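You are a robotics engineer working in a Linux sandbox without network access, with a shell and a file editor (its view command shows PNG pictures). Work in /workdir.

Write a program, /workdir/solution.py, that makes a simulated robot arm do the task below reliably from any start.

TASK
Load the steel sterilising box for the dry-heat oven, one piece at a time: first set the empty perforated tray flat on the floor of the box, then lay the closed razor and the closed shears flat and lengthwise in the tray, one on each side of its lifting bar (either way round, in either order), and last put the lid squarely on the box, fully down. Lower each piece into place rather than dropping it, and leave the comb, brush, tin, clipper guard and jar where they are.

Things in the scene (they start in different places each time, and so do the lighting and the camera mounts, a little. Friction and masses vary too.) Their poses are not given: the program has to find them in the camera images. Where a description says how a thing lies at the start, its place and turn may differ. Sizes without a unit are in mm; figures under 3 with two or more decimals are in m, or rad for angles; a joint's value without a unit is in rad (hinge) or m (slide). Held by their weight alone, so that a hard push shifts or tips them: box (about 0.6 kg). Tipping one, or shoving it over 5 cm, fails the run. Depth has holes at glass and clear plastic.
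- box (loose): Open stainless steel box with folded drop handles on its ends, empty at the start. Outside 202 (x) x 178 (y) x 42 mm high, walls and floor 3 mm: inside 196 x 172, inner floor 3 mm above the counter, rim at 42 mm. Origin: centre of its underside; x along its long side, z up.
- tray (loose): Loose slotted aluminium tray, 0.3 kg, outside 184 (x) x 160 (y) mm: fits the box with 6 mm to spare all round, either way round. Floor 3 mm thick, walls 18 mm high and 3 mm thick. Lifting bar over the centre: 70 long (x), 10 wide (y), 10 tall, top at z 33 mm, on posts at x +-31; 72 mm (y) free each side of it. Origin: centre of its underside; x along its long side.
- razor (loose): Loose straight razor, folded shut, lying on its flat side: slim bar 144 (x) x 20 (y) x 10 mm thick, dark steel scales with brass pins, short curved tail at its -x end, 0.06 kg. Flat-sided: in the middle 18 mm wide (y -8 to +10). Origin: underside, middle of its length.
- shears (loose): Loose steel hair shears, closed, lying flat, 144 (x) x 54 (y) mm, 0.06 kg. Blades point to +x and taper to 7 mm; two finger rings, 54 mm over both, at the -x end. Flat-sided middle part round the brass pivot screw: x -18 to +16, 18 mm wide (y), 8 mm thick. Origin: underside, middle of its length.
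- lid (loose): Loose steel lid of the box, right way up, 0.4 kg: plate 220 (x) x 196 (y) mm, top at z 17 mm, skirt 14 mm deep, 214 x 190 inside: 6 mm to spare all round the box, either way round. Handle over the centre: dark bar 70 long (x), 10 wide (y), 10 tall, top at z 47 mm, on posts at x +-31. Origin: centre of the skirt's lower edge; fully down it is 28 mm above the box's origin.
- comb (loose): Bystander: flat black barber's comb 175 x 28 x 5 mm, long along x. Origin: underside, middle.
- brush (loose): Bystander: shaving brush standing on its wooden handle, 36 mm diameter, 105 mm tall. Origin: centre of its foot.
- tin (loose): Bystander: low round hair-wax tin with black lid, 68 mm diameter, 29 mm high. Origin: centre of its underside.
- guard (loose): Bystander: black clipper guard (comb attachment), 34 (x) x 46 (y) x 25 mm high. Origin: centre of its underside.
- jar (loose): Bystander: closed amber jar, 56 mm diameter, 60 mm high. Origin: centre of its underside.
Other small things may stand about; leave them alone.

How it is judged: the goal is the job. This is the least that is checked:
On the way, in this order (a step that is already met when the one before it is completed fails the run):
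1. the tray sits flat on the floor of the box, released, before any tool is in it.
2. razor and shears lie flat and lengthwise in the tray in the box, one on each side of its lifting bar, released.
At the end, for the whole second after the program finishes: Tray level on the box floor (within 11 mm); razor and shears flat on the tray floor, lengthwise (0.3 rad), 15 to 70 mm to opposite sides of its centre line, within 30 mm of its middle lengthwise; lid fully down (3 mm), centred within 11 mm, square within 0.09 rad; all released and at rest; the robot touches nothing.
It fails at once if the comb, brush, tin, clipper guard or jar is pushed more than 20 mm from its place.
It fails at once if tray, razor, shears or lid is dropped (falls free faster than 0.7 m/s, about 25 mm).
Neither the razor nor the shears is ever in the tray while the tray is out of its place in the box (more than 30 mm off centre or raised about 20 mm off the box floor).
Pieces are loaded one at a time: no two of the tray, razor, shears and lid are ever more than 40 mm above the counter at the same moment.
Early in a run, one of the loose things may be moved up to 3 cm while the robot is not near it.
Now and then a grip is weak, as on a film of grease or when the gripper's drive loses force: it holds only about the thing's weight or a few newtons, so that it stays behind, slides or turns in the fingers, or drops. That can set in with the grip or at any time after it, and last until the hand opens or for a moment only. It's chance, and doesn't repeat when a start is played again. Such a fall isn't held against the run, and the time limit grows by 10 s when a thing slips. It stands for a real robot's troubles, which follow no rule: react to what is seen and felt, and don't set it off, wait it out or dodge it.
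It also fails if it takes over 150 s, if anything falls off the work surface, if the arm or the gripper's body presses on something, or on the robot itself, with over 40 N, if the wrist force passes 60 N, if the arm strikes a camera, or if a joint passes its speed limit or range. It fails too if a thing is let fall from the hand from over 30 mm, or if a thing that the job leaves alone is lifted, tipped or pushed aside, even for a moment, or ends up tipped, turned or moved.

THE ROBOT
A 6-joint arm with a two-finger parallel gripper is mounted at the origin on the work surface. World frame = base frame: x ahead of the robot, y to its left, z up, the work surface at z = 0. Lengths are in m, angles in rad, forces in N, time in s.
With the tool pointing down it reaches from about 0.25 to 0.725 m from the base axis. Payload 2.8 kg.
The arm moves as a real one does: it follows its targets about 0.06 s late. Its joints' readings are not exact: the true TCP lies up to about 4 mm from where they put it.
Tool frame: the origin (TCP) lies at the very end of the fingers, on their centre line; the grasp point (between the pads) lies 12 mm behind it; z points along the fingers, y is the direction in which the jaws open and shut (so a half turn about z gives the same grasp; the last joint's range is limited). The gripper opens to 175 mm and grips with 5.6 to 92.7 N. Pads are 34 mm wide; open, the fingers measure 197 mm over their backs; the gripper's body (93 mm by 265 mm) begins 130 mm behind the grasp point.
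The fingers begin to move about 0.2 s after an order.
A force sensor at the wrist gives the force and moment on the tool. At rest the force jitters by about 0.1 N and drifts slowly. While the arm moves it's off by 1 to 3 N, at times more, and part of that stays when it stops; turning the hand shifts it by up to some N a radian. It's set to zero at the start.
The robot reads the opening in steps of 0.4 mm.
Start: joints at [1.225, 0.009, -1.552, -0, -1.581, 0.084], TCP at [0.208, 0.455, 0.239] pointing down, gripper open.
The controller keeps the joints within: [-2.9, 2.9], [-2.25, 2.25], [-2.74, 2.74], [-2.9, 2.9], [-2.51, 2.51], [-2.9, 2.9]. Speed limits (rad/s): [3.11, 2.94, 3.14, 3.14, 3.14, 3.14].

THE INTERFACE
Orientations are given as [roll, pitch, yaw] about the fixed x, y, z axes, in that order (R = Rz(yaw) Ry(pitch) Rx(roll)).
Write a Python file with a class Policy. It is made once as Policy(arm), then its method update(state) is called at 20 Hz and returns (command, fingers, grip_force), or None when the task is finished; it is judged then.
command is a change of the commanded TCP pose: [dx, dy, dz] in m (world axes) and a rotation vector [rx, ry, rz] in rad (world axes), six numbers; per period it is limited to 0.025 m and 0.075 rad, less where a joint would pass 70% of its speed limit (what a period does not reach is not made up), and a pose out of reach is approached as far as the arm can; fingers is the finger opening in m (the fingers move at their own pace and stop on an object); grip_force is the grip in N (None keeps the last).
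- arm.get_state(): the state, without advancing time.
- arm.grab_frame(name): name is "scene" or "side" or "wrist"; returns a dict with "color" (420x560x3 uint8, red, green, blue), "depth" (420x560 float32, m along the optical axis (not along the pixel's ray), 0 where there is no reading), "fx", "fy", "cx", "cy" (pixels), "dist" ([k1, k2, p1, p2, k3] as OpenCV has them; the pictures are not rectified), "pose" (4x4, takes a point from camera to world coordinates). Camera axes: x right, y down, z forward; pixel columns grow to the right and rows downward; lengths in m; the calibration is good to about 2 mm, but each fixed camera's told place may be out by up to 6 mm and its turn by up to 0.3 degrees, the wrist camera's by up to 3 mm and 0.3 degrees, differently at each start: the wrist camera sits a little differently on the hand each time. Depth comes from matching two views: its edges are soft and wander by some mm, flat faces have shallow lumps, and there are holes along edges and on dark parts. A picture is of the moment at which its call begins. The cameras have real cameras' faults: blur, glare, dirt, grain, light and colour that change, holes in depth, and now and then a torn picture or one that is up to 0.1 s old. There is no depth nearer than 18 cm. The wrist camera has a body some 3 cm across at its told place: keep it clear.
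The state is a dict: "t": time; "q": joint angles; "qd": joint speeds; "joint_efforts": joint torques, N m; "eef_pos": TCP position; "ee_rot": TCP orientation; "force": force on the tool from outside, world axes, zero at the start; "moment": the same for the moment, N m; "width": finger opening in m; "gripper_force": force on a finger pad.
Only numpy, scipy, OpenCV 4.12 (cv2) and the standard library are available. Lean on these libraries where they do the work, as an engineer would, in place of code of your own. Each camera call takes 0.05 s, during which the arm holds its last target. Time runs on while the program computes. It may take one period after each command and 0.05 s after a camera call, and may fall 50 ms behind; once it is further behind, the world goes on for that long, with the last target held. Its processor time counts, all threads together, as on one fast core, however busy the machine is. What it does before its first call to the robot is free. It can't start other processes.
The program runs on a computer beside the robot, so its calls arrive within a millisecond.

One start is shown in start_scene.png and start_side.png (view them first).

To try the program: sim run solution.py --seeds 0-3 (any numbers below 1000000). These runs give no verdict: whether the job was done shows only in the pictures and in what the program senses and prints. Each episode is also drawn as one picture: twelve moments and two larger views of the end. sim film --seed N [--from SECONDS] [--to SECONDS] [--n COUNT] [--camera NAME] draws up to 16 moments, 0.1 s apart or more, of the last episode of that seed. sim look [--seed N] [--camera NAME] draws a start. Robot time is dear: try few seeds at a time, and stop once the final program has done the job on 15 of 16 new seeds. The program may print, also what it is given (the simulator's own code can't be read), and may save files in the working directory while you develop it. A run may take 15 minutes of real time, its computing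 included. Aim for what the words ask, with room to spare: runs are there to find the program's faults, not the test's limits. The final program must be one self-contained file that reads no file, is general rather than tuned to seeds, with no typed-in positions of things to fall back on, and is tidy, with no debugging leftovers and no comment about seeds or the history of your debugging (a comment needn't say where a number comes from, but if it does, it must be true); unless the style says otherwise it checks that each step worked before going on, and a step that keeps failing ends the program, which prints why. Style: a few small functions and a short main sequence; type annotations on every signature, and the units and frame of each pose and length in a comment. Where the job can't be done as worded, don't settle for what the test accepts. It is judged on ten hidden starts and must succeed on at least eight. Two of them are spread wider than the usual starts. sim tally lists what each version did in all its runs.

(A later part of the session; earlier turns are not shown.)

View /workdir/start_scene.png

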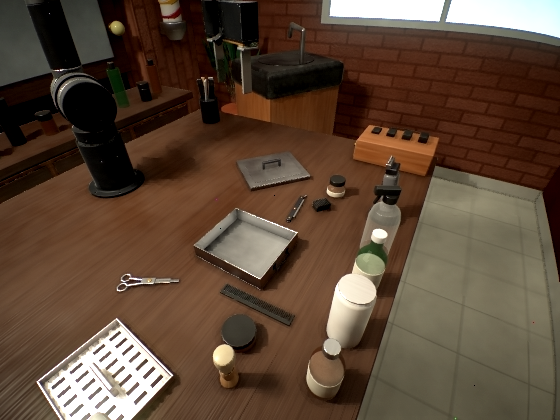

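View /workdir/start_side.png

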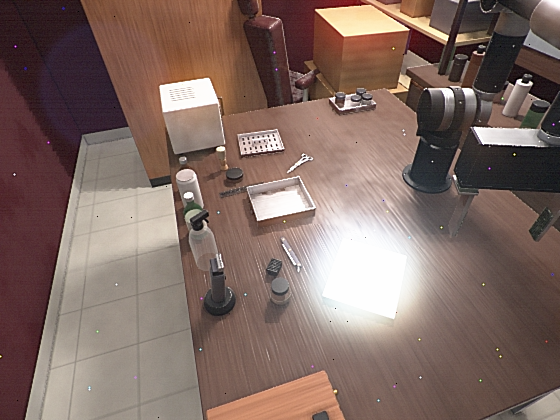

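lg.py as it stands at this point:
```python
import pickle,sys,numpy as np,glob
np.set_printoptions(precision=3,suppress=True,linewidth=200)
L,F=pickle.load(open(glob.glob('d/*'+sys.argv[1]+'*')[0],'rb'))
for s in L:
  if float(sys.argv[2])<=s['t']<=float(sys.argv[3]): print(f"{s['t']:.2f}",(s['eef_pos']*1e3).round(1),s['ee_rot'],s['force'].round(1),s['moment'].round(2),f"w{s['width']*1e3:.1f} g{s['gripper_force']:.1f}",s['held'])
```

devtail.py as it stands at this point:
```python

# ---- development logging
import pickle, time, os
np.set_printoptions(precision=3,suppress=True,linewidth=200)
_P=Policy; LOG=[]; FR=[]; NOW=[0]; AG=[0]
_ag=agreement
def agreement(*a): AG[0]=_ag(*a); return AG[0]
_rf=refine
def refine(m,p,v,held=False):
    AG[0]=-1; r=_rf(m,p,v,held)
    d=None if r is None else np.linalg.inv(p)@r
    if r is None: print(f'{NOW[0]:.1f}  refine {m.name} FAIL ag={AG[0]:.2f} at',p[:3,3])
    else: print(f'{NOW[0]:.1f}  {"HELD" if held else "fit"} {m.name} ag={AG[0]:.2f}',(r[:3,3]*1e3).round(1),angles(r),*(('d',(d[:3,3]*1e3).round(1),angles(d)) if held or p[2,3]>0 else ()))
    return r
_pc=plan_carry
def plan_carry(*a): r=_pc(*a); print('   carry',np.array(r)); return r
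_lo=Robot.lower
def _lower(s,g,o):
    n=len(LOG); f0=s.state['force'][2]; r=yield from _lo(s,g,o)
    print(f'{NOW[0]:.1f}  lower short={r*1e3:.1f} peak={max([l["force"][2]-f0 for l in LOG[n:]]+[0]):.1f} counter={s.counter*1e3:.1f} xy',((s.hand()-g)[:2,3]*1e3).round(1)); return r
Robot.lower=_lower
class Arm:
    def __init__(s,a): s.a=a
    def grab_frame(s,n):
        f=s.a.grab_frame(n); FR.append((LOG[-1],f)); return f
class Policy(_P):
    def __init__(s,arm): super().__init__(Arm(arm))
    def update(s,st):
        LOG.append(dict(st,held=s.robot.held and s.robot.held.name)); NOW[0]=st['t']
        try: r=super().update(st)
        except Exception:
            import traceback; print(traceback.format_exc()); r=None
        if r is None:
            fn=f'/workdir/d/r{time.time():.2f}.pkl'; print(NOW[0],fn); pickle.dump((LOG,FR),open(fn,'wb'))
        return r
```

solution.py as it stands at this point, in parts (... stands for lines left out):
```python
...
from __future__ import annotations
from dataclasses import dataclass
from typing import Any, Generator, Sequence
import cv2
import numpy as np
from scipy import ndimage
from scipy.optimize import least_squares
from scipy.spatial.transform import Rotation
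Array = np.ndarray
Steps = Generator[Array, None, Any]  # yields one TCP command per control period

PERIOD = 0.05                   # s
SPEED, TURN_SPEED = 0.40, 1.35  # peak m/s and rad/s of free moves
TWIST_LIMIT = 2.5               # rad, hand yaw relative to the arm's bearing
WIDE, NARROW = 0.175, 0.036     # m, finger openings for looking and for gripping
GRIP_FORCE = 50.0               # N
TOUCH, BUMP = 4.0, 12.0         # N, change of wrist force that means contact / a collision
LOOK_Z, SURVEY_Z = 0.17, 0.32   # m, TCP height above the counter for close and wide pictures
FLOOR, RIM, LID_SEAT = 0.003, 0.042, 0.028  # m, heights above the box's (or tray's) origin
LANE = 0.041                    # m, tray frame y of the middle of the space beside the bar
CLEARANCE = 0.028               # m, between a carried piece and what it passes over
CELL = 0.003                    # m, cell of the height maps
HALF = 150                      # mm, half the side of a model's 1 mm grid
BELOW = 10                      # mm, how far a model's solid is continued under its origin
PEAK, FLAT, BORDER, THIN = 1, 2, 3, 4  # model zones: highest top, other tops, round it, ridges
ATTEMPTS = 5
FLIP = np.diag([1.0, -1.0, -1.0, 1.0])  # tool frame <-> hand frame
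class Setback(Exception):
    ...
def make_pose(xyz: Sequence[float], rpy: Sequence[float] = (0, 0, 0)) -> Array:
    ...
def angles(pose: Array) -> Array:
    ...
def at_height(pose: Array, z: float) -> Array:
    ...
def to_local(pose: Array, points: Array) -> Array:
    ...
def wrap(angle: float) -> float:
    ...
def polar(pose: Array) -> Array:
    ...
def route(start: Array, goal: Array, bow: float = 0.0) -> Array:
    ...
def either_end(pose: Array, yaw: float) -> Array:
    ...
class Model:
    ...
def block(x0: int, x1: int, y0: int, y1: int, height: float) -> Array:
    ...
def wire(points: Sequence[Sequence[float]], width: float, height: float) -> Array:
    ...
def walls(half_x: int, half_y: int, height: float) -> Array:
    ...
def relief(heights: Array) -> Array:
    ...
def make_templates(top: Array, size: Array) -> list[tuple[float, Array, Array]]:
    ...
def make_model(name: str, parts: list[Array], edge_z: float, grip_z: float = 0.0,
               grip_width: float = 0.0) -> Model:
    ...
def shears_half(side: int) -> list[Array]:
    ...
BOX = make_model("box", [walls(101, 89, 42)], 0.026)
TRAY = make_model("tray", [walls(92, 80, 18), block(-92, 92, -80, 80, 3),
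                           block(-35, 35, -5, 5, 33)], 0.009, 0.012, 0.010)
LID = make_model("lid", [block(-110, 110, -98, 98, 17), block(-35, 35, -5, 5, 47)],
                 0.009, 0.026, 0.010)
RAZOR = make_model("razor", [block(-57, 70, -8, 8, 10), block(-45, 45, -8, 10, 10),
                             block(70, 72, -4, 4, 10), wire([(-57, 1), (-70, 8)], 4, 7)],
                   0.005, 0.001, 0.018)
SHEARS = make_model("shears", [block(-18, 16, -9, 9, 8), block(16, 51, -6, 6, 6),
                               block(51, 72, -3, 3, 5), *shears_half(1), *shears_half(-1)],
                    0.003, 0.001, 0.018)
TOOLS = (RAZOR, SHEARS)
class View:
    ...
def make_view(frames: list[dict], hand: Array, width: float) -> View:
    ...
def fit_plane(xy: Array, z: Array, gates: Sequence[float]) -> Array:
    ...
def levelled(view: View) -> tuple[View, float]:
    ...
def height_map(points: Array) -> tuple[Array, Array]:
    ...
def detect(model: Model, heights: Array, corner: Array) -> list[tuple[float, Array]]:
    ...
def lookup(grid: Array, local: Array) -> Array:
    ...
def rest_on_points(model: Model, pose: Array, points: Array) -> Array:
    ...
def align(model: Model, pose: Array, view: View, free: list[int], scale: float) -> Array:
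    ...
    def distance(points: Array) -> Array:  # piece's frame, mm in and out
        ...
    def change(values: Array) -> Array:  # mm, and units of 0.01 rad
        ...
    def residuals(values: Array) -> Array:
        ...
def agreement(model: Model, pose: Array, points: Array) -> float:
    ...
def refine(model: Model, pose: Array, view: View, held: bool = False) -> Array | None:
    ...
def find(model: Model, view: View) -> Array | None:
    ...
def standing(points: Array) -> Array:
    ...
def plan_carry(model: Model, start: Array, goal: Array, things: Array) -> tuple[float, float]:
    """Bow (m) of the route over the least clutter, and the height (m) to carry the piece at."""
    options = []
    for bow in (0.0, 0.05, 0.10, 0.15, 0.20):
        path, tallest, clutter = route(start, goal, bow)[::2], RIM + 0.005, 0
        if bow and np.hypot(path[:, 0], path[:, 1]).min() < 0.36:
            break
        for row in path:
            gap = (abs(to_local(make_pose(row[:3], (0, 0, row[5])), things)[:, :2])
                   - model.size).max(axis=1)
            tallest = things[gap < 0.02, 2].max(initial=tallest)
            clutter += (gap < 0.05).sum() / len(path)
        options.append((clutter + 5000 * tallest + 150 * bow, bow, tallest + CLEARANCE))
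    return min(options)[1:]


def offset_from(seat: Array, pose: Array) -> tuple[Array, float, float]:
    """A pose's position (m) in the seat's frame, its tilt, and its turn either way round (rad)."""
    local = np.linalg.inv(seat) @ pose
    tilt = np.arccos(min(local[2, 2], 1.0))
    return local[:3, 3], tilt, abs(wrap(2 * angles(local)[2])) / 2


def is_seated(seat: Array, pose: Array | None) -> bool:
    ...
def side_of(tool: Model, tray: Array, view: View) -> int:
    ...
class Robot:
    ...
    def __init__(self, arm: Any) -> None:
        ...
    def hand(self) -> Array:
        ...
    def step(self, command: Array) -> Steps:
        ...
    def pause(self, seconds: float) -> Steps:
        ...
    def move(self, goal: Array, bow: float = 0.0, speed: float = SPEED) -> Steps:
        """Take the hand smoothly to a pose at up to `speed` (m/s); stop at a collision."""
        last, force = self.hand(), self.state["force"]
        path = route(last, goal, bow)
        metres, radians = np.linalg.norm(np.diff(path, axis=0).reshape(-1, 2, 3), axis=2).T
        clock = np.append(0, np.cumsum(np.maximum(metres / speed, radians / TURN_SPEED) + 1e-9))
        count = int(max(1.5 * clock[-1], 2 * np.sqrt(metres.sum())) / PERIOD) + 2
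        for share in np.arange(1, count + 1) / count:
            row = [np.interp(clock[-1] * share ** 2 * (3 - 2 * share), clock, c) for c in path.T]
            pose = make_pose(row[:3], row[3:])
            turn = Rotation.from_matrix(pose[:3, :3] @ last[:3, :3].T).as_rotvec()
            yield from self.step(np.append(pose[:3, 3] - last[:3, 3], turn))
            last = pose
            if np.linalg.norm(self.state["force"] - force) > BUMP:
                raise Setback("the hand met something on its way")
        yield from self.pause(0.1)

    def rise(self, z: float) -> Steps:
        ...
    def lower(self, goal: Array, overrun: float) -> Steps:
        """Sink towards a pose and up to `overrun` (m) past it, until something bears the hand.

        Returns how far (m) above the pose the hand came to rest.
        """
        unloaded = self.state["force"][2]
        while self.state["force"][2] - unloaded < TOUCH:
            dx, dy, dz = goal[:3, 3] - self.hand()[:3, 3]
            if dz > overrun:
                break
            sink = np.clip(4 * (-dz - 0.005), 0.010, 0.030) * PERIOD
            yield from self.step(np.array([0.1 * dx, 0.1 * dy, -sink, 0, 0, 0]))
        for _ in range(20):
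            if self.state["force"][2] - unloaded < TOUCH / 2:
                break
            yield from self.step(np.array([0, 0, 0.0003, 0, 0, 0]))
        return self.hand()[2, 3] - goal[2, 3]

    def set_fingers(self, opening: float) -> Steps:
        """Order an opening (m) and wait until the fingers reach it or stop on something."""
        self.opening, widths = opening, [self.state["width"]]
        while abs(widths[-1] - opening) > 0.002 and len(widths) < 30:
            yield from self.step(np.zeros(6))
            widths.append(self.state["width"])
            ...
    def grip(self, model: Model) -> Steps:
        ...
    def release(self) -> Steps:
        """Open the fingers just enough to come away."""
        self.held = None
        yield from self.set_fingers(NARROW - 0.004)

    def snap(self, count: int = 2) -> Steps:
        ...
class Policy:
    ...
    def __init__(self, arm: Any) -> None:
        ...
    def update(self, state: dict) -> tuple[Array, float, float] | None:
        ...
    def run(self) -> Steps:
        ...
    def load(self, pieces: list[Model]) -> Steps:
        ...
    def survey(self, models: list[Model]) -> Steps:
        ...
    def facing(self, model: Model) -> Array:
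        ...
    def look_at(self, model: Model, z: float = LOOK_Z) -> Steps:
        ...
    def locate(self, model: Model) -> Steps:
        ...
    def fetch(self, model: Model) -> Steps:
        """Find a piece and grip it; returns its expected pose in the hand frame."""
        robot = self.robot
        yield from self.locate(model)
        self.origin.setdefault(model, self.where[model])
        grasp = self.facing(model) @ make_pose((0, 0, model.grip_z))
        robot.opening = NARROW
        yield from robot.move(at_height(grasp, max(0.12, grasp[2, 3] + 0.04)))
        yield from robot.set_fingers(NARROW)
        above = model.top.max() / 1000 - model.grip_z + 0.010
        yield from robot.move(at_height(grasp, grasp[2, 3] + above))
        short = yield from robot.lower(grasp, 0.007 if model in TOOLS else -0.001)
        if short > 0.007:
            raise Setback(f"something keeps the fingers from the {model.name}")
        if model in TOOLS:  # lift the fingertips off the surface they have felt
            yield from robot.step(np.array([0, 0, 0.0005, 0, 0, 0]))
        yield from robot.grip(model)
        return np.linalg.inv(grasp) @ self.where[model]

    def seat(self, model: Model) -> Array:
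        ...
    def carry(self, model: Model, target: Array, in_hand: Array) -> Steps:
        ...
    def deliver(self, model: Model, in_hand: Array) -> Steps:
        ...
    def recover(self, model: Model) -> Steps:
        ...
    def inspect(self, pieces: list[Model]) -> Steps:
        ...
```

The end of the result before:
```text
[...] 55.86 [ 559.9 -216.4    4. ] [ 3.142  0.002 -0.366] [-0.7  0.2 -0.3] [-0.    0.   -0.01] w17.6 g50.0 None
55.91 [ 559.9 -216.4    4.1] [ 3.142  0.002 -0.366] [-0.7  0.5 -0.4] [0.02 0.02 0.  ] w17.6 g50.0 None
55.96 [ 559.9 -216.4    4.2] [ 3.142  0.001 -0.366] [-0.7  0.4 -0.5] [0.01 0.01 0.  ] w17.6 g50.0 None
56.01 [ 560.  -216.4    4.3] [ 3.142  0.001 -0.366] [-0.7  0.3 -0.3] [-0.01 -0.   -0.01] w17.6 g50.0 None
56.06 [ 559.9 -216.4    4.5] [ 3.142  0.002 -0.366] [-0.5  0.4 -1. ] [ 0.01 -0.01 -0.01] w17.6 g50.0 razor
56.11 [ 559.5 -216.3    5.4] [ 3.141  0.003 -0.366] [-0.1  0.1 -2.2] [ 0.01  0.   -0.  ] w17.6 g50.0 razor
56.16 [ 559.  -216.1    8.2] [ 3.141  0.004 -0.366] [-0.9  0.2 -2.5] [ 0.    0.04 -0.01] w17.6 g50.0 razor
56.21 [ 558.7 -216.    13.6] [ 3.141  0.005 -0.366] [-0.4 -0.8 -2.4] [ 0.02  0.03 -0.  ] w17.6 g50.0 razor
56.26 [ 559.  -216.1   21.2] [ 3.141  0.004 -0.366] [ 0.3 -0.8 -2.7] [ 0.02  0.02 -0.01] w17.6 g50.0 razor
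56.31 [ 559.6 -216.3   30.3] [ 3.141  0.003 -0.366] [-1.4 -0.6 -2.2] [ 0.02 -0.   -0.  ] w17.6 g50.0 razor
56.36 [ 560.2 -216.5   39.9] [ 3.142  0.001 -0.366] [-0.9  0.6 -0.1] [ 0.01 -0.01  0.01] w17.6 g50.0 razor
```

```bash
cd /workdir; python3 lg.py 368.84 35.3 36.3;echo;  python3 lg.py 368.84 27.3 29.3
```

```text
35.34 [ 558.9 -219.7    7. ] [ 3.141  0.002 -0.37 ] [-0.6  0.2 -0.2] [-0.    0.02 -0.01] w36.0 g0.0 None
35.39 [ 558.9 -219.7    6.5] [ 3.141  0.002 -0.37 ] [-0.6  0.4 -0.3] [ 0.02  0.01 -0.  ] w36.0 g0.0 None
35.44 [ 559.  -219.7    6.1] [ 3.141  0.001 -0.37 ] [-0.6  0.3  0.3] [-0.   -0.   -0.01] w36.0 g0.0 None
35.49 [ 559.2 -219.8    5.7] [ 3.141  0.001 -0.37 ] [-0.7 -0.1  0.4] [-0.    0.01  0.  ] w36.0 g0.0 None
35.54 [ 559.2 -219.8    5.3] [ 3.141  0.001 -0.37 ] [-0.4  0.1  0.1] [ 0.01 -0.01 -0.  ] w36.0 g0.0 None
35.59 [ 559.2 -219.8    4.8] [ 3.141  0.001 -0.369] [-0.9  0.1  0.1] [ 0.01 -0.   -0.01] w36.0 g0.0 None
35.64 [ 559.2 -219.8    4.2] [ 3.141  0.001 -0.369] [-0.5  0.   0.2] [ 0.02 -0.01  0.01] w36.0 g0.0 None
35.69 [ 559.2 -219.8    3.7] [ 3.141  0.001 -0.369] [-0.5  0.1  0.5] [ 0.01  0.   -0.02] w36.0 g0.0 None
35.74 [ 559.1 -219.8    3.2] [ 3.141  0.001 -0.369] [-0.7  0.1  0.2] [-0.    0.   -0.01] w36.0 g0.0 None
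35.79 [ 559.1 -219.8    2.6] [ 3.141  0.001 -0.369] [-0.7  0.1  0.4] [ 0.01 -0.   -0.01] w36.0 g0.0 None
35.84 [ 559.1 -219.7    2.1] [ 3.141  0.001 -0.369] [-0.6  0.7  0.1] [ 0.02  0.02 -0.  ] w36.0 g0.0 None
35.89 [ 559.1 -219.8    1.6] [ 3.141  0.001 -0.369] [-0.9  0.3  0.4] [ 0.01  0.   -0.  ] w36.0 g0.0 None
35.94 [ 559.1 -219.9    1.1] [ 3.141  0.002 -0.37 ] [-0.7  0.2  0.7] [-0.01 -0.01 -0.01] w36.0 g0.0 None
35.99 [ 559.  -220.1    0.6] [ 3.141  0.002 -0.37 ] [-0.9  0.   0.6] [-0.01  0.   -0.  ] w36.0 g0.0 None
36.04 [ 558.9 -220.3    0.1] [ 3.141  0.002 -0.37 ] [-0.8  0.2  0.3] [-0.01  0.01 -0.  ] w36.0 g0.0 None
36.09 [ 558.9 -220.3   -0. ] [ 3.141  0.002 -0.37 ] [-2.2  3.4 15. ] [ 0.62  0.56 -0.06] w36.0 g7.5 None
36.14 [ 558.9 -220.3    0. ] [ 3.141  0.002 -0.37 ] [-2.3  3.4 15.3] [ 0.62  0.61 -0.05] w36.0 g7.5 None
36.19 [ 558.9 -220.3   -0. ] [ 3.141  0.002 -0.37 ] [-2.3  3.4 15.3] [ 0.63  0.61 -0.05] w36.0 g7.5 None
36.24 [ 558.9 -220.3    0. ] [ 3.141  0.002 -0.37 ] [-2.2  3.4 15.3] [ 0.63  0.61 -0.06] w36.0 g7.5 None
36.29 [ 558.9 -220.3   -0. ] [ 3.141  0.002 -0.37 ] [-2.2  3.5 15.4] [ 0.63  0.6  -0.05] w36.0 g7.5 None

27.30 [ 426.3 -430.4   19.6] [ 3.14  -0.001 -0.063] [-0.4 -0.  -3.3] [ 0.02  0.02 -0.01] w9.8 g50.0 tray
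27.35 [ 426.3 -430.3   19. ] [ 3.14  -0.001 -0.063] [-0.6 -0.  -3.2] [0.01 0.02 0.01] w9.8 g50.0 tray
27.40 [ 426.4 -430.2   18.5] [ 3.14  -0.001 -0.063] [-0.5  0.3 -3.3] [0.02 0.03 0.  ] w9.8 g50.0 tray
27.45 [ 426.5 -430.    18. ] [ 3.14  -0.001 -0.063] [-0.4  0.3 -3.7] [0.01 0.04 0.02] w9.8 g50.0 tray
27.50 [ 426.6 -429.8   17.5] [ 3.14  -0.001 -0.063] [-0.6 -0.1 -3.2] [ 0.01  0.04 -0.01] w9.8 g50.0 tray
27.55 [ 426.8 -429.7   16.9] [ 3.14  -0.001 -0.062] [-0.3 -0.2 -3.3] [0.01 0.02 0.  ] w9.8 g50.0 tray
27.60 [ 426.8 -429.6   16.4] [ 3.14  -0.001 -0.062] [-0.3  0.2 -3.3] [0.02 0.02 0.  ] w9.8 g50.0 tray
27.65 [ 426.9 -429.6   15.9] [ 3.14  -0.001 -0.062] [-0.4 -0.1 -3.4] [0.02 0.02 0.  ] w9.8 g50.0 tray
27.70 [ 426.9 -429.5   15.4] [ 3.14  -0.001 -0.062] [-0.3  0.  -3. ] [-0.    0.    0.01] w9.8 g50.0 tray
27.75 [ 426.9 -429.6   15.1] [ 3.14  -0.001 -0.062] [-0.6  2.   8. ] [ 0.48  0.06 -0.01] w9.8 g50.0 tray
27.80 [ 426.9 -429.6   15.1] [ 3.14  -0.001 -0.062] [-0.4  2.5  9.3] [ 0.6   0.03 -0.  ] w9.8 g50.0 tray
27.85 [ 426.9 -429.6   15.1] [ 3.14  -0.001 -0.062] [-0.5  2.5  9.5] [0.6  0.03 0.  ] w9.8 g50.0 tray
27.90 [ 426.9 -429.6   15.1] [ 3.14  -0.001 -0.062] [-0.4  2.4  9.4] [0.59 0.05 0.  ] w9.8 g50.0 tray
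27.95 [ 426.9 -429.6   15.1] [ 3.14  -0.001 -0.062] [-0.5  2.4  9.4] [ 0.6   0.04 -0.  ] w9.8 g50.0 tray
28.00 [ 426.9 -429.6   15.1] [ 3.14  -0.001 -0.062] [-0.4  2.4  9.6] [ 0.61  0.04 -0.  ] w9.8 g50.0 tray
28.05 [ 426.9 -429.6   15.1] [ 3.14  -0.001 -0.062] [-0.3  2.5  9.5] [ 0.6   0.05 -0.  ] w9.8 g50.0 tray
28.10 [ 426.9 -429.6   15.1] [ 3.14  -0.001 -0.062] [-0.3  2.5  9.6] [0.59 0.03 0.01] w9.8 g50.0 tray
28.15 [ 426.9 -429.6   15.1] [ 3.14  -0.001 -0.062] [-0.3  2.6  9.5] [ 0.61  0.04 -0.  ] w9.8 g50.0 tray
28.20 [ 426.9 -429.6   15.1] [ 3.14  -0.001 -0.062] [-0.4  2.5  9.5] [ 0.6   0.03 -0.01] w9.8 g50.0 tray
28.25 [ 426.9 -429.6   15.1] [ 3.14  -0.001 -0.062] [-0.5  2.4  9.5] [ 0.6   0.03 -0.01] w9.8 g50.0 tray
28.30 [ 426.9 -429.6   15.1] [ 3.14  -0.001 -0.062] [-0.4  2.5  9.5] [ 0.6   0.04 -0.  ] w9.8 g50.0 tray
28.35 [ 426.9 -429.6   15.1] [ 3.14  -0.001 -0.062] [0.3 1.8 8.8] [ 0.42 -0.15 -0.  ] w9.8 g50.0 tray
28.40 [ 426.9 -429.6   15.1] [ 3.14  -0.001 -0.062] [0.9 1.3 8.1] [ 0.29 -0.28  0.01] w9.8 g50.0 tray
28.45 [ 426.9 -429.6   15.1] [ 3.14  -0.001 -0.062] [1.  0.4 4.3] [ 0.06 -0.31  0.  ] w9.8 g50.0 tray
28.50 [ 426.8 -429.5   15.1] [ 3.14  -0.001 -0.062] [ 1.  -0.6  1.7] [-0.18 -0.19 -0.  ] w9.8 g50.0 tray
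28.55 [ 426.2 -429.1   15.2] [ 3.141  0.001 -0.062] [-0.4 -0.2 -2.9] [-0.05 -0.05  0.  ] w9.8 g50.0 tray
28.60 [ 425.7 -428.6   15.4] [-3.141  0.002 -0.062] [-0.6  0.1 -3.2] [0.02 0.   0.  ] w9.8 g50.0 None
28.65 [ 425.7 -428.6   15.9] [-3.141  0.002 -0.062] [-0.8 -0.1 -3.3] [ 0.03  0.05 -0.  ] w9.8 g50.0 None
28.70 [ 425.8 -428.7   16.5] [-3.141  0.002 -0.062] [-0.6 -0.  -3.7] [ 0.02  0.02 -0.01] w9.8 g50.0 None
28.75 [ 426.1 -429.    17.1] [ 3.141  0.001 -0.062] [-0.6  0.1 -3. ] [ 0.    0.02 -0.  ] w9.8 g50.0 None
28.80 [ 426.5 -429.3   17.8] [ 3.141  0.    -0.062] [-0.2  0.5 -0. ] [ 0.02  0.01 -0.  ] w15.2 g0.0 None
28.85 [ 426.8 -429.6   18.5] [ 3.14  -0.001 -0.062] [-0.3 -0.1  0.1] [ 0.02 -0.   -0.01] w24.6 g0.0 None
28.90 [ 427.  -429.7   18.9] [ 3.14  -0.001 -0.062] [-0.3  0.2  0.1] [ 0.01  0.01 -0.  ] w29.3 g0.0 None
28.95 [ 427.  -429.7   19.1] [ 3.14  -0.001 -0.062] [-0.4  0.3 -0.1] [0.01 0.01 0.01] w31.3 g0.0 None
29.00 [ 426.9 -429.7   19.2] [ 3.14  -0.001 -0.062] [ 0.   0.4 -0.7] [-0.    0.01 -0.  ] w31.7 g0.0 None
29.05 [ 426.5 -429.3   20.2] [ 3.141 -0.    -0.062] [ 0.2  0.4 -2.4] [0.01 0.01 0.01] w32.1 g0.0 None
29.10 [ 425.9 -428.8   23.2] [-3.141  0.001 -0.062] [-0.3  0.4 -3.3] [0.03 0.04 0.01] w32.1 g0.0 None
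29.15 [ 425.7 -428.6   29.3] [-3.141  0.002 -0.062] [-0.7  0.3 -2.6] [0.05 0.03 0.02] w32.1 g0.0 None
29.20 [ 425.9 -428.7   38. ] [-3.141  0.002 -0.062] [-1.3  0.5 -2.2] [ 0.02  0.01 -0.  ] w32.1 g0.0 None
29.25 [ 426.2 -429.1   48.8] [ 3.141  0.001 -0.062] [-1.4  0.8 -2.2] [0. 0. 0.] w32.1 g0.0 None
29.30 [ 426.5 -429.3   60.9] [ 3.141 -0.    -0.062] [-1.1 -0.3 -1.5] [ 0.    0.01 -0.  ] w32.1 g0.0 None
```

```bash
cd /workdir; cat > ed.py <<'E'
s=open('solution.py').read()
def rep(a,b):
    global s
    assert s.count(a)==1,(s.count(a),a)
    s=s.replace(a,b)
def save():
    open('solution.py','w').write(s); open('dev.py','w').write(s+open('devtail.py').read())
E
python3 - <<'E'
from ed import *
rep("TOUCH, BUMP = 4.0, 12.0 ","TOUCH, BUMP = 4.0, 15.0 ")
rep("    for bow in (0.0, 0.05, 0.10, 0.15, 0.20):","    for bow in np.linspace(0, 0.24, 4) * np.linalg.norm(goal[:2, 3] - start[:2, 3]):")
rep('''last, force = self.hand(), self.state["force"]''','''last, force = self.hand(), np.linalg.norm(self.state["force"])''')
rep('''np.linalg.norm(self.state["force"] - force) > BUMP''','''np.linalg.norm(self.state["force"]) > force + BUMP''')
rep('''        for _ in range(20):
            if self.state["force"][2] - unloaded < TOUCH / 2:
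                break
            yield from self.step(np.array([0, 0, 0.0003, 0, 0, 0]))
        return self.hand()[2, 3] - goal[2, 3]
''','''        return self.hand()[2, 3] - goal[2, 3]

    def ease_off(self) -> Steps:
        """Lift the fingertips about 1 mm off a surface, with a jog that overcomes joint friction."""
        yield from self.step(np.array([0, 0, 0.005, 0, 0, 0]))
        yield from self.pause(0.15)
        yield from self.step(np.array([0, 0, -0.003, 0, 0, 0]))
''')
rep("0.010, 0.030) * PERIOD","0.010, 0.027) * PERIOD")
rep('''def offset_from(''','''def plan_grip(model: Model, pose: Array, view: View) -> tuple[Array, float, float]:
    """Hand pose and opening (m) that leave the fingers most room, and the height (m) beside them."""
    options = []
    for shift in (0.0, 0.012, -0.012) if model in TOOLS else (0.0,):
        grasp = pose @ make_pose((shift, 0, model.grip_z))
        x, y, z = to_local(grasp, view.points).T
        for opening in (NARROW, NARROW - 0.008):
            under = (abs(x) < 0.020) & (abs(abs(y) - opening / 2 - 0.007) < 0.008)
            height = np.percentile(z[under], 98) if under.any() else 0.0
            options.append((height > 0.004, len(options), grasp, opening, grasp[2, 3] + height))
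    return min(options)[2:]


def offset_from(''')
rep('''        yield from self.locate(model)
        self.origin.setdefault(model, self.where[model])
        grasp = self.facing(model) @ make_pose((0, 0, model.grip_z))
        robot.opening = NARROW
        yield from robot.move(at_height(grasp, max(0.12, grasp[2, 3] + 0.04)))
        yield from robot.set_fingers(NARROW)
        above = model.top.max() / 1000 - model.grip_z + 0.010
        yield from robot.move(at_height(grasp, grasp[2, 3] + above))
''','''        view = yield from self.locate(model)
        self.origin.setdefault(model, self.where[model])
        grasp, robot.opening, beside = plan_grip(model, self.facing(model), view)
        yield from robot.move(at_height(grasp, LOOK_Z - 0.03))
        yield from robot.set_fingers(robot.opening)
        top = grasp[2, 3] - model.grip_z + model.top.max() / 1000
        yield from robot.move(at_height(grasp, max(top, beside) + 0.008))
''')
rep('''        if model in TOOLS:  # lift the fingertips off the surface they have felt
            yield from robot.step(np.array([0, 0, 0.0005, 0, 0, 0]))
''','''        if model in TOOLS:
            yield from robot.ease_off()
''')
rep("yield from self.set_fingers(NARROW - 0.004)","yield from self.set_fingers(NARROW - 0.006)")
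save()
E
python3 - <<'E'
s=open('/workdir/devtail.py').read()
s=s.replace("if r is None: print(f'{NOW[0]:.1f}  refine","if r is None and AG[0]<0.2 and p[2,3]==0: pass\n    elif r is None: print(f'{NOW[0]:.1f}  refine")
s=s.replace("    else: print(f'{NOW[0]:.1f}  {","    elif m is BOX and p[2,3]==0 and NOW[0]>20 and AG[0]>.95: pass\n    else: print(f'{NOW[0]:.1f}  {")
open('/workdir/devtail.py','w').write(s)
E
cd /workdir; cat solution.py devtail.py > dev.py; sim run dev.py --seeds 2-5
```

```text
seed 2: ran (85.06 s, 7.26 s of it while the program computed)
  peaks (forces smoothed over 0.04 s; joint_speed as a share of its limit): {'wrist_N': 19.27, 'joint_speed': 0.46}
  printed:
    13.7  fit box ag=1.00 [ 455.4 -121.5    0. ] [0.    0.    2.961]
    16.3  fit tray ag=0.99 [487.  361.2  -0. ] [-0.001  0.     0.156]
    19.9  lower short=0.7 peak=0.4 counter=-1.3 xy [-0.1  0.1]
       carry [0.    0.075]
    23.3  HELD tray ag=1.00 [ 455.  -123.6   75.6] [-0.002  0.003 -0.182] d [ 0.6 -0.3  0.5] [0.    0.001 0.   ]
    26.5  lower short=0.3 peak=16.2 counter=-1.7 xy [-0.1 -0.4]
    29.0  fit tray ag=1.00 [ 454.7 -122.9    3. ] [-0.001  0.001 -0.184] d [-0.4 -1.6 -0. ] [-0.001  0.001 -0.006]
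    31.5  fit razor ag=0.98 [ 615.2 -162.    -0.1] [-0.    -0.    -1.831]
    34.7  lower short=0.2 peak=6.5 counter=-0.9 xy [-0.2 -0.6]
       carry [0.    0.075]
    38.2  HELD razor ag=0.92 [461.6 -80.5  73.9] [-0.004  0.003  2.958] d [-0.3 -1.6 -0.7] [0.    0.003 0.   ]
    41.2  lower short=0.2 peak=17.6 counter=-1.7 xy [0.1 0.3]
    43.7  fit tray ag=0.88 [ 454.5 -124.4    3. ] [-0.     0.    -0.181] d [-0.4 -3.2  0. ] [-0.     0.    -0.002]
    43.7  refine razor FAIL ag=0.29 at [ 0.448 -0.083  0.   ]
    43.7  fit razor ag=0.74 [505.8 -93.2   3.7] [ 0.002 -0.048  2.949]
    43.7  refine shears FAIL ag=0.22 at [ 0.451 -0.206  0.   ]
    43.7  refine shears FAIL ag=0.65 at [ 0.409 -0.074  0.   ]
    45.5  fit razor ag=0.98 [461.5 -84.9   5.8] [-0.     0.     2.954]
    48.7  lower short=0.6 peak=11.6 counter=-2.0 xy [-0.1  0.4]
       carry [0.    0.075]
    50.6  HELD razor ag=0.93 [461.9 -83.5  72.8] [ 0.001 -0.001  2.958] d [-0.9 -1.7 -1.4] [ 0.     0.001 -0.   ]
    53.6  lower short=0.1 peak=9.4 counter=-1.7 xy [0.1 0.3]
    56.0  fit tray ag=0.89 [ 454.5 -124.4    3. ] [ 0.001 -0.001 -0.183] d [-0.3 -3.1  0. ] [ 0.001 -0.001 -0.005]
    56.0  fit razor ag=0.96 [462.1 -85.    5.9] [ 0.    -0.     2.956]
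    56.0  fit shears ag=0.70 [417.6 -76.2   8. ] [ 0.003  0.017 -0.441]
    58.4  fit shears ag=0.97 [504.5 141.7  -0.1] [-0.     0.001 -0.028]
    61.6  lower short=0.4 peak=18.3 counter=-1.7 xy [-0.2  0.2]
       carry [0.    0.075]
    64.6  HELD shears ag=1.00 [ 445.1 -165.4   73.5] [ 0.     0.011 -0.186] d [-0.7  0.1 -0.5] [ 0.     0.008 -0.   ]
    67.5  lower short=0.7 peak=4.6 counter=-1.7 xy [-0.1 -0.3]
    70.0  fit tray ag=0.79 [ 454.3 -124.4    3. ] [-0.     0.    -0.184] d [-0.4 -3.   0. ] [-0.     0.    -0.007]
    70.0  fit razor ag=0.99 [461.9 -85.    5.9] [ 0.    -0.     2.956]
    70.0  fit shears ag=0.94 [ 447.6 -167.3    6. ] [-0.     0.004 -0.189]
    72.5  fit lid ag=1.00 [ 400.6 -447.2    0.8] [-0.001  0.001  0.266]
    76.0  lower short=0.9 peak=0.0 counter=-1.2 xy [0.3 0.3]
       carry [0.    0.075]
    78.9  HELD lid ag=1.00 [ 453.7 -121.3   73.4] [ 0.002  0.014 -0.177] d [-1.  -0.3 -2.7] [0.001 0.014 0.   ]
    81.1  lower short=1.0 peak=15.1 counter=-1.7 xy [0.1 0.1]
    83.4  fit lid ag=1.00 [ 455.  -122.2   28.8] [-0.001  0.001 -0.178] d [-0.2 -0.7  0.8] [-0.001  0.001 -0.   ]
    The box is loaded and closed.
    83.4083 /workdir/d/r1799217535.89.pkl
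seed 3: stopped at 135.96 s: the program stopped with an error, or used up its computing time (135.96 s, 6.11 s of it while the program computed)
  peaks (forces smoothed over 0.04 s; joint_speed as a share of its limit): {'wrist_N': 13.77, 'joint_speed': 0.45}
  printed:
    Traceback (most recent call last):
      File "/workdir/dev.py", line 751, in update
        fn=f'/workdir/d/r{time.time():.2f}.pkl'; print(NOW[0],fn); pickle.dump((LOG,FR),open(fn,'wb'))
                                                                   ~~~~~~~~~~~^^^^^^^^^^^^^^^^^^^^^^^^
    OSError: [Errno 27] File too large
    16.0  fit box ag=1.00 [489.2 388.7   0. ] [0.    0.    0.016]
    19.6  fit tray ag=0.99 [ 440. -349.    0.] [ 0.001 -0.     1.641]
    23.1  lower short=0.9 peak=0.8 counter=-0.1 xy [-0.3 -0.4]
       carry [0.    0.075]
    27.7  HELD tray ag=1.00 [488.1 389.4  69.2] [-0.002 -0.004 -3.125] d [ 0.5 -0.2 -4.9] [-0.004 -0.003  0.   ]
    30.8  lower short=0.3 peak=8.8 counter=0.4 xy [-0.1  0.2]
    33.2  fit tray ag=0.99 [489.1 388.4   3. ] [-0.001 -0.     0.014] d [-0.2 -0.2  0. ] [-0.001 -0.    -0.004]
    35.0  fit razor ag=0.90 [614.5 244.5  -0.1] [-0.     0.001  0.518]
    38.3  lower short=-0.9 peak=12.5 counter=0.1 xy [ 0.1 -0.6]
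       carry [0.    0.075]
    41.1  HELD razor ag=1.00 [486.5 428.5  74. ] [-0.     0.001  0.015] d [ 0.2 -1.3  1.1] [ 0.    -0.004  0.   ]
    44.1  lower short=0.1 peak=7.8 counter=0.5 xy [-0.3  0.4]
    46.5  fit tray ag=0.88 [489.3 385.4   3.1] [-0.001  0.001  0.015] d [ 0.1 -3.4  0.1] [-0.001  0.001 -0.003]
    46.5  fit razor ag=0.95 [490.6 427.    5.9] [-0.    -0.002  0.005]
    46.5  refine shears FAIL ag=0.61 at [0.544 0.428 0.   ]
    49.9  fit shears ag=0.93 [ 565.8 -168.     0.1] [-0.     0.002  2.442]
    53.3  lower short=-1.0 peak=13.8 counter=-0.1 xy [-0.1 -0. ]
       carry [0.    0.075]
    57.2  refine shears FAIL ag=0.40 at [0.488 0.345 0.073]
    Try 1 with the shears: the shears does not hang as it should.
       carry [0.    0.075]
    65.2  lower short=-0.8 peak=13.9 counter=0.3 xy [-0.1 -0.3]
    67.6  fit shears ag=0.93 [ 566.3 -168.5   -0. ] [0.    0.005 2.444]
    70.9  lower short=-0.9 peak=9.0 counter=-0.1 xy [-0.   0.4]
       carry [0.    0.075]
    74.8  refine shears FAIL ag=0.35 at [0.488 0.345 0.073]
    Try 2 with the shears: the shears does not hang as it should.
       carry [0.    0.075]
    82.8  lower short=-0.4 peak=8.3 counter=0.3 xy [-0.1 -0.3]
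    85.2  fit shears ag=0.92 [ 566.8 -169.4    0.2] [-0.     0.001  2.438]
    88.6  lower short=-1.1 peak=14.5 counter=-0.1 xy [-0.1  0.2]
       carry [0.    0.075]
    92.4  refine shears FAIL ag=0.33 at [0.488 0.345 0.073]
    Try 3 with the shears: the shears does not hang as it should.
       carry [0.    0.075]
    100.5  lower short=-0.8 peak=13.5 counter=0.3 xy [-0.1 -0.3]
    102.9  fit shears ag=0.92 [ 566.2 -168.7   -0. ] [-0.     0.006  2.441]
    106.2  lower short=-0.9 peak=9.4 counter=-0.1 xy [-0.   0.4]
       carry [0.    0.075]
    110.1  refine shears FAIL ag=0.37 at [0.488 0.345 0.073]
    Try 4 with the shears: the shears does not hang as it should.
       carry [0.    0.075]
    118.0  lower short=-0.4 peak=8.5 counter=0.3 xy [-0.1 -0.4]
    120.5  fit shears ag=0.94 [ 566.7 -169.1   -0. ] [-0.     0.003  2.44 ]
    123.8  lower short=-0.9 peak=8.9 counter=-0.1 xy [-0.1  0.2]
       carry [0.    0.075]
    127.6  refine shears FAIL ag=0.47 at [0.488 0.345 0.073]
    Try 5 with the shears: the shears does not hang as it should.
       carry [0.    0.075]
    135.6  lower short=-0.5 peak=7.7 counter=0.3 xy [-0.1 -0.4]
    Giving up: the shears is not in place after 5 tries.
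    135.9583 /workdir/d/r1799217571.29.pkl
seed 4: ran (82.96 s, 6.26 s of it while the program computed)
  peaks (forces smoothed over 0.04 s; joint_speed as a share of its limit): {'wrist_N': 19.57, 'joint_speed': 0.5}
  printed:
    13.3  fit box ag=1.00 [ 440.9 -418.9    0. ] [0.   0.   2.97]
    17.1  fit tray ag=0.96 [562.3 376.7   0.1] [-0.001  0.001  1.313]
    20.8  lower short=0.6 peak=1.0 counter=-5.5 xy [-0.3  0.4]
       carry [0.    0.089]
    25.7  HELD tray ag=0.99 [ 440.9 -419.6   89.2] [ 0.004  0.003 -0.173] d [0.6 0.3 1.6] [0.003 0.002 0.   ]
    29.1  lower short=0.8 peak=11.5 counter=-5.2 xy [-0.3 -0.4]
    31.5  fit tray ag=0.93 [ 440.3 -419.4    3.1] [ 0.001  0.001 -0.173] d [-0.9 -0.2  0.1] [ 0.001  0.001 -0.   ]
    33.2  fit razor ag=0.95 [ 423.5 -240.4   -0.1] [-0.     0.     2.696]
    36.0  lower short=5.1 peak=10.9 counter=-6.5 xy [-0.1  0.4]
       carry [0.034 0.075]
    38.6  HELD razor ag=0.94 [ 448.7 -375.    68.1] [ 0.    -0.004  2.971] d [-1.  -2.9 -4.6] [ 0.    -0.001  0.   ]
    41.4  lower short=0.7 peak=13.3 counter=-5.0 xy [-0.3 -0.3]
    43.8  fit tray ag=0.88 [ 439.4 -419.4    3.1] [ 0.001  0.001 -0.171] d [-2.1 -0.6  0.1] [0.001 0.001 0.004]
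    43.8  fit razor ag=0.91 [ 447.  -379.7    6.1] [-0.     0.002  2.964]
    48.0  fit shears ag=0.91 [413.9 260.1   0.1] [-0.     0.001 -0.979]
    50.8  lower short=4.6 peak=18.5 counter=-6.0 xy [-0.3  0.6]
       carry [0.173 0.075]
    55.4  HELD shears ag=1.00 [ 428.6 -459.7   68.9] [-0.003 -0.    -0.172] d [-2.3  0.6 -4.3] [ 0.    -0.001  0.   ]
    58.2  lower short=0.9 peak=11.2 counter=-5.0 xy [-0.4 -0.4]
    60.6  fit tray ag=0.78 [ 438.7 -419.2    3.1] [ 0.    -0.    -0.173] d [-2.7 -0.9  0.1] [ 0.    -0.     0.004]
    60.6  fit razor ag=0.87 [ 447.4 -379.9    6.1] [0.    0.001 2.968]
    60.6  fit shears ag=0.89 [ 432.3 -461.2    6.4] [ 0.     0.007 -0.174]
    63.3  fit lid ag=0.99 [563.7 -16.    0.9] [-0.     0.002  0.155]
    66.8  lower short=0.7 peak=0.1 counter=-6.1 xy [-0.1  0. ]
       carry [0.101 0.075]
    Try 1 with the lid: the lid slipped from the fingers.
    70.3  fit lid ag=0.99 [561.8 -16.4   1. ] [-0.001  0.001  0.159]
    73.8  lower short=0.7 peak=0.4 counter=-6.1 xy [-0.  -0.2]
       carry [0.101 0.075]
    77.0  HELD lid ag=1.00 [ 439.6 -419.4   75.6] [-0.002  0.008 -0.179] d [0.3 0.2 1.6] [-0.001  0.005 -0.   ]
    79.1  lower short=1.8 peak=7.1 counter=-5.2 xy [-0.1 -0.2]
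    81.4  fit lid ag=1.00 [ 440.9 -419.5   29.2] [ 0.001  0.001 -0.176] d [-0.6 -0.8  1.2] [0.001 0.001 0.001]
    The box is loaded and closed.
    81.4083 /workdir/d/r1799217553.35.pkl
seed 5: ran (94.47 s, 6.17 s of it while the program computed)
  peaks (forces smoothed over 0.04 s; joint_speed as a share of its limit): {'wrist_N': 20.93, 'joint_speed': 0.47}
  printed:
    13.1  fit box ag=1.00 [ 387.1 -448.     0. ] [0.    0.    3.039]
    15.4  fit tray ag=0.98 [558.3 -53.8   0. ] [0.001 0.001 1.122]
    19.0  lower short=0.9 peak=0.2 counter=-1.4 xy [0.  0.4]
       carry [0.103 0.075]
    22.2  HELD tray ag=1.00 [ 385.2 -448.8   74.5] [ 0.002  0.001 -0.103] d [-0.1 -0.7 -0.1] [ 0.001 -0.001  0.   ]
    25.4  lower short=0.2 peak=12.2 counter=-1.2 xy [0.3 0.2]
    27.8  fit tray ag=0.99 [ 387.1 -448.     3. ] [-0.001 -0.001 -0.104] d [-0.1  0.   0. ] [-0.001 -0.001 -0.001]
    29.6  fit razor ag=0.99 [ 515.5 -298.7   -0.2] [-0.    -0.001  2.538]
    32.8  lower short=0.6 peak=8.8 counter=-1.4 xy [0.  0.3]
       carry [0.04  0.075]
    35.4  HELD razor ag=0.91 [ 390.5 -404.8   72.1] [-0.001  0.001  3.035] d [-1.  -2.4 -1.2] [0.    0.004 0.   ]
    38.4  lower short=0.0 peak=14.4 counter=-1.4 xy [0.3 0.3]
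    40.9  fit tray ag=0.88 [ 387.1 -447.4    3.1] [-0.001  0.001 -0.105] d [-0.1  0.7  0.1] [-0.001  0.001 -0.002]
    40.9  fit razor ag=0.98 [ 392.9 -407.9    5.9] [-0.     0.003  3.034]
    44.5  fit shears ag=0.93 [406.2 142.2  -0.1] [-0.001  0.005  2.84 ]
    47.7  lower short=0.5 peak=20.5 counter=-2.1 xy [-0.1 -0. ]
       carry [0.151 0.075]
    51.9  refine shears FAIL ag=0.18 at [ 0.381 -0.489  0.074]
    Try 1 with the shears: the shears does not hang as it should.
       carry [0.152 0.075]
    60.2  lower short=0.6 peak=12.7 counter=-1.2 xy [0. 0.]
    62.6  fit shears ag=0.93 [406.3 140.6  -0. ] [0.001 0.006 2.838]
    65.8  lower short=0.4 peak=20.4 counter=-2.0 xy [-0.3  0.3]
       carry [0.151 0.075]
    70.0  HELD shears ag=0.99 [ 380.2 -489.2   72.6] [ 0.002 -0.012  3.035] d [-0.1  0.2 -1.1] [-0.    -0.008 -0.   ]
    73.1  lower short=0.3 peak=11.3 counter=-1.2 xy [-0.2 -0.1]
    75.5  fit tray ag=0.78 [ 387.1 -447.1    3.1] [-0.001 -0.    -0.103] d [-0.2  0.9  0.1] [-0.001 -0.    -0.   ]
    75.5  fit razor ag=0.95 [ 393.3 -407.7    5.9] [-0.     0.001  3.038]
    75.5  fit shears ag=0.92 [ 381.4 -488.5    6. ] [-0.     0.003  3.036]
    79.9  fit lid ag=1.00 [554.8 345.1   0.8] [0.    0.001 0.757]
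    83.4  lower short=0.6 peak=0.6 counter=-1.2 xy [ 0.1 -0.2]
       carry [0.194 0.088]
    88.1  HELD lid ag=1.00 [ 385.9 -447.3   88.4] [-0.001  0.007 -0.104] d [-0.3  1.   0.6] [-0.002  0.006 -0.   ]
    90.6  lower short=1.1 peak=10.6 counter=-1.3 xy [ 0. -0.]
    92.9  fit lid ag=0.99 [ 387.1 -449.1   28.8] [-0.     0.001 -0.104] d [ 0.1 -1.1  0.8] [-0.     0.001 -0.001]
    The box is loaded and closed.
    92.9083 /workdir/d/r1799217540.19.pkl
seed 2 drawn, picture: /workdir/pics/film_9_2.png
seed 3 drawn, picture: /workdir/pics/film_9_3.png
seed 4 drawn, picture: /workdir/pics/film_9_4.png
seed 5 drawn, picture: /workdir/pics/film_9_5.png
4 run
```

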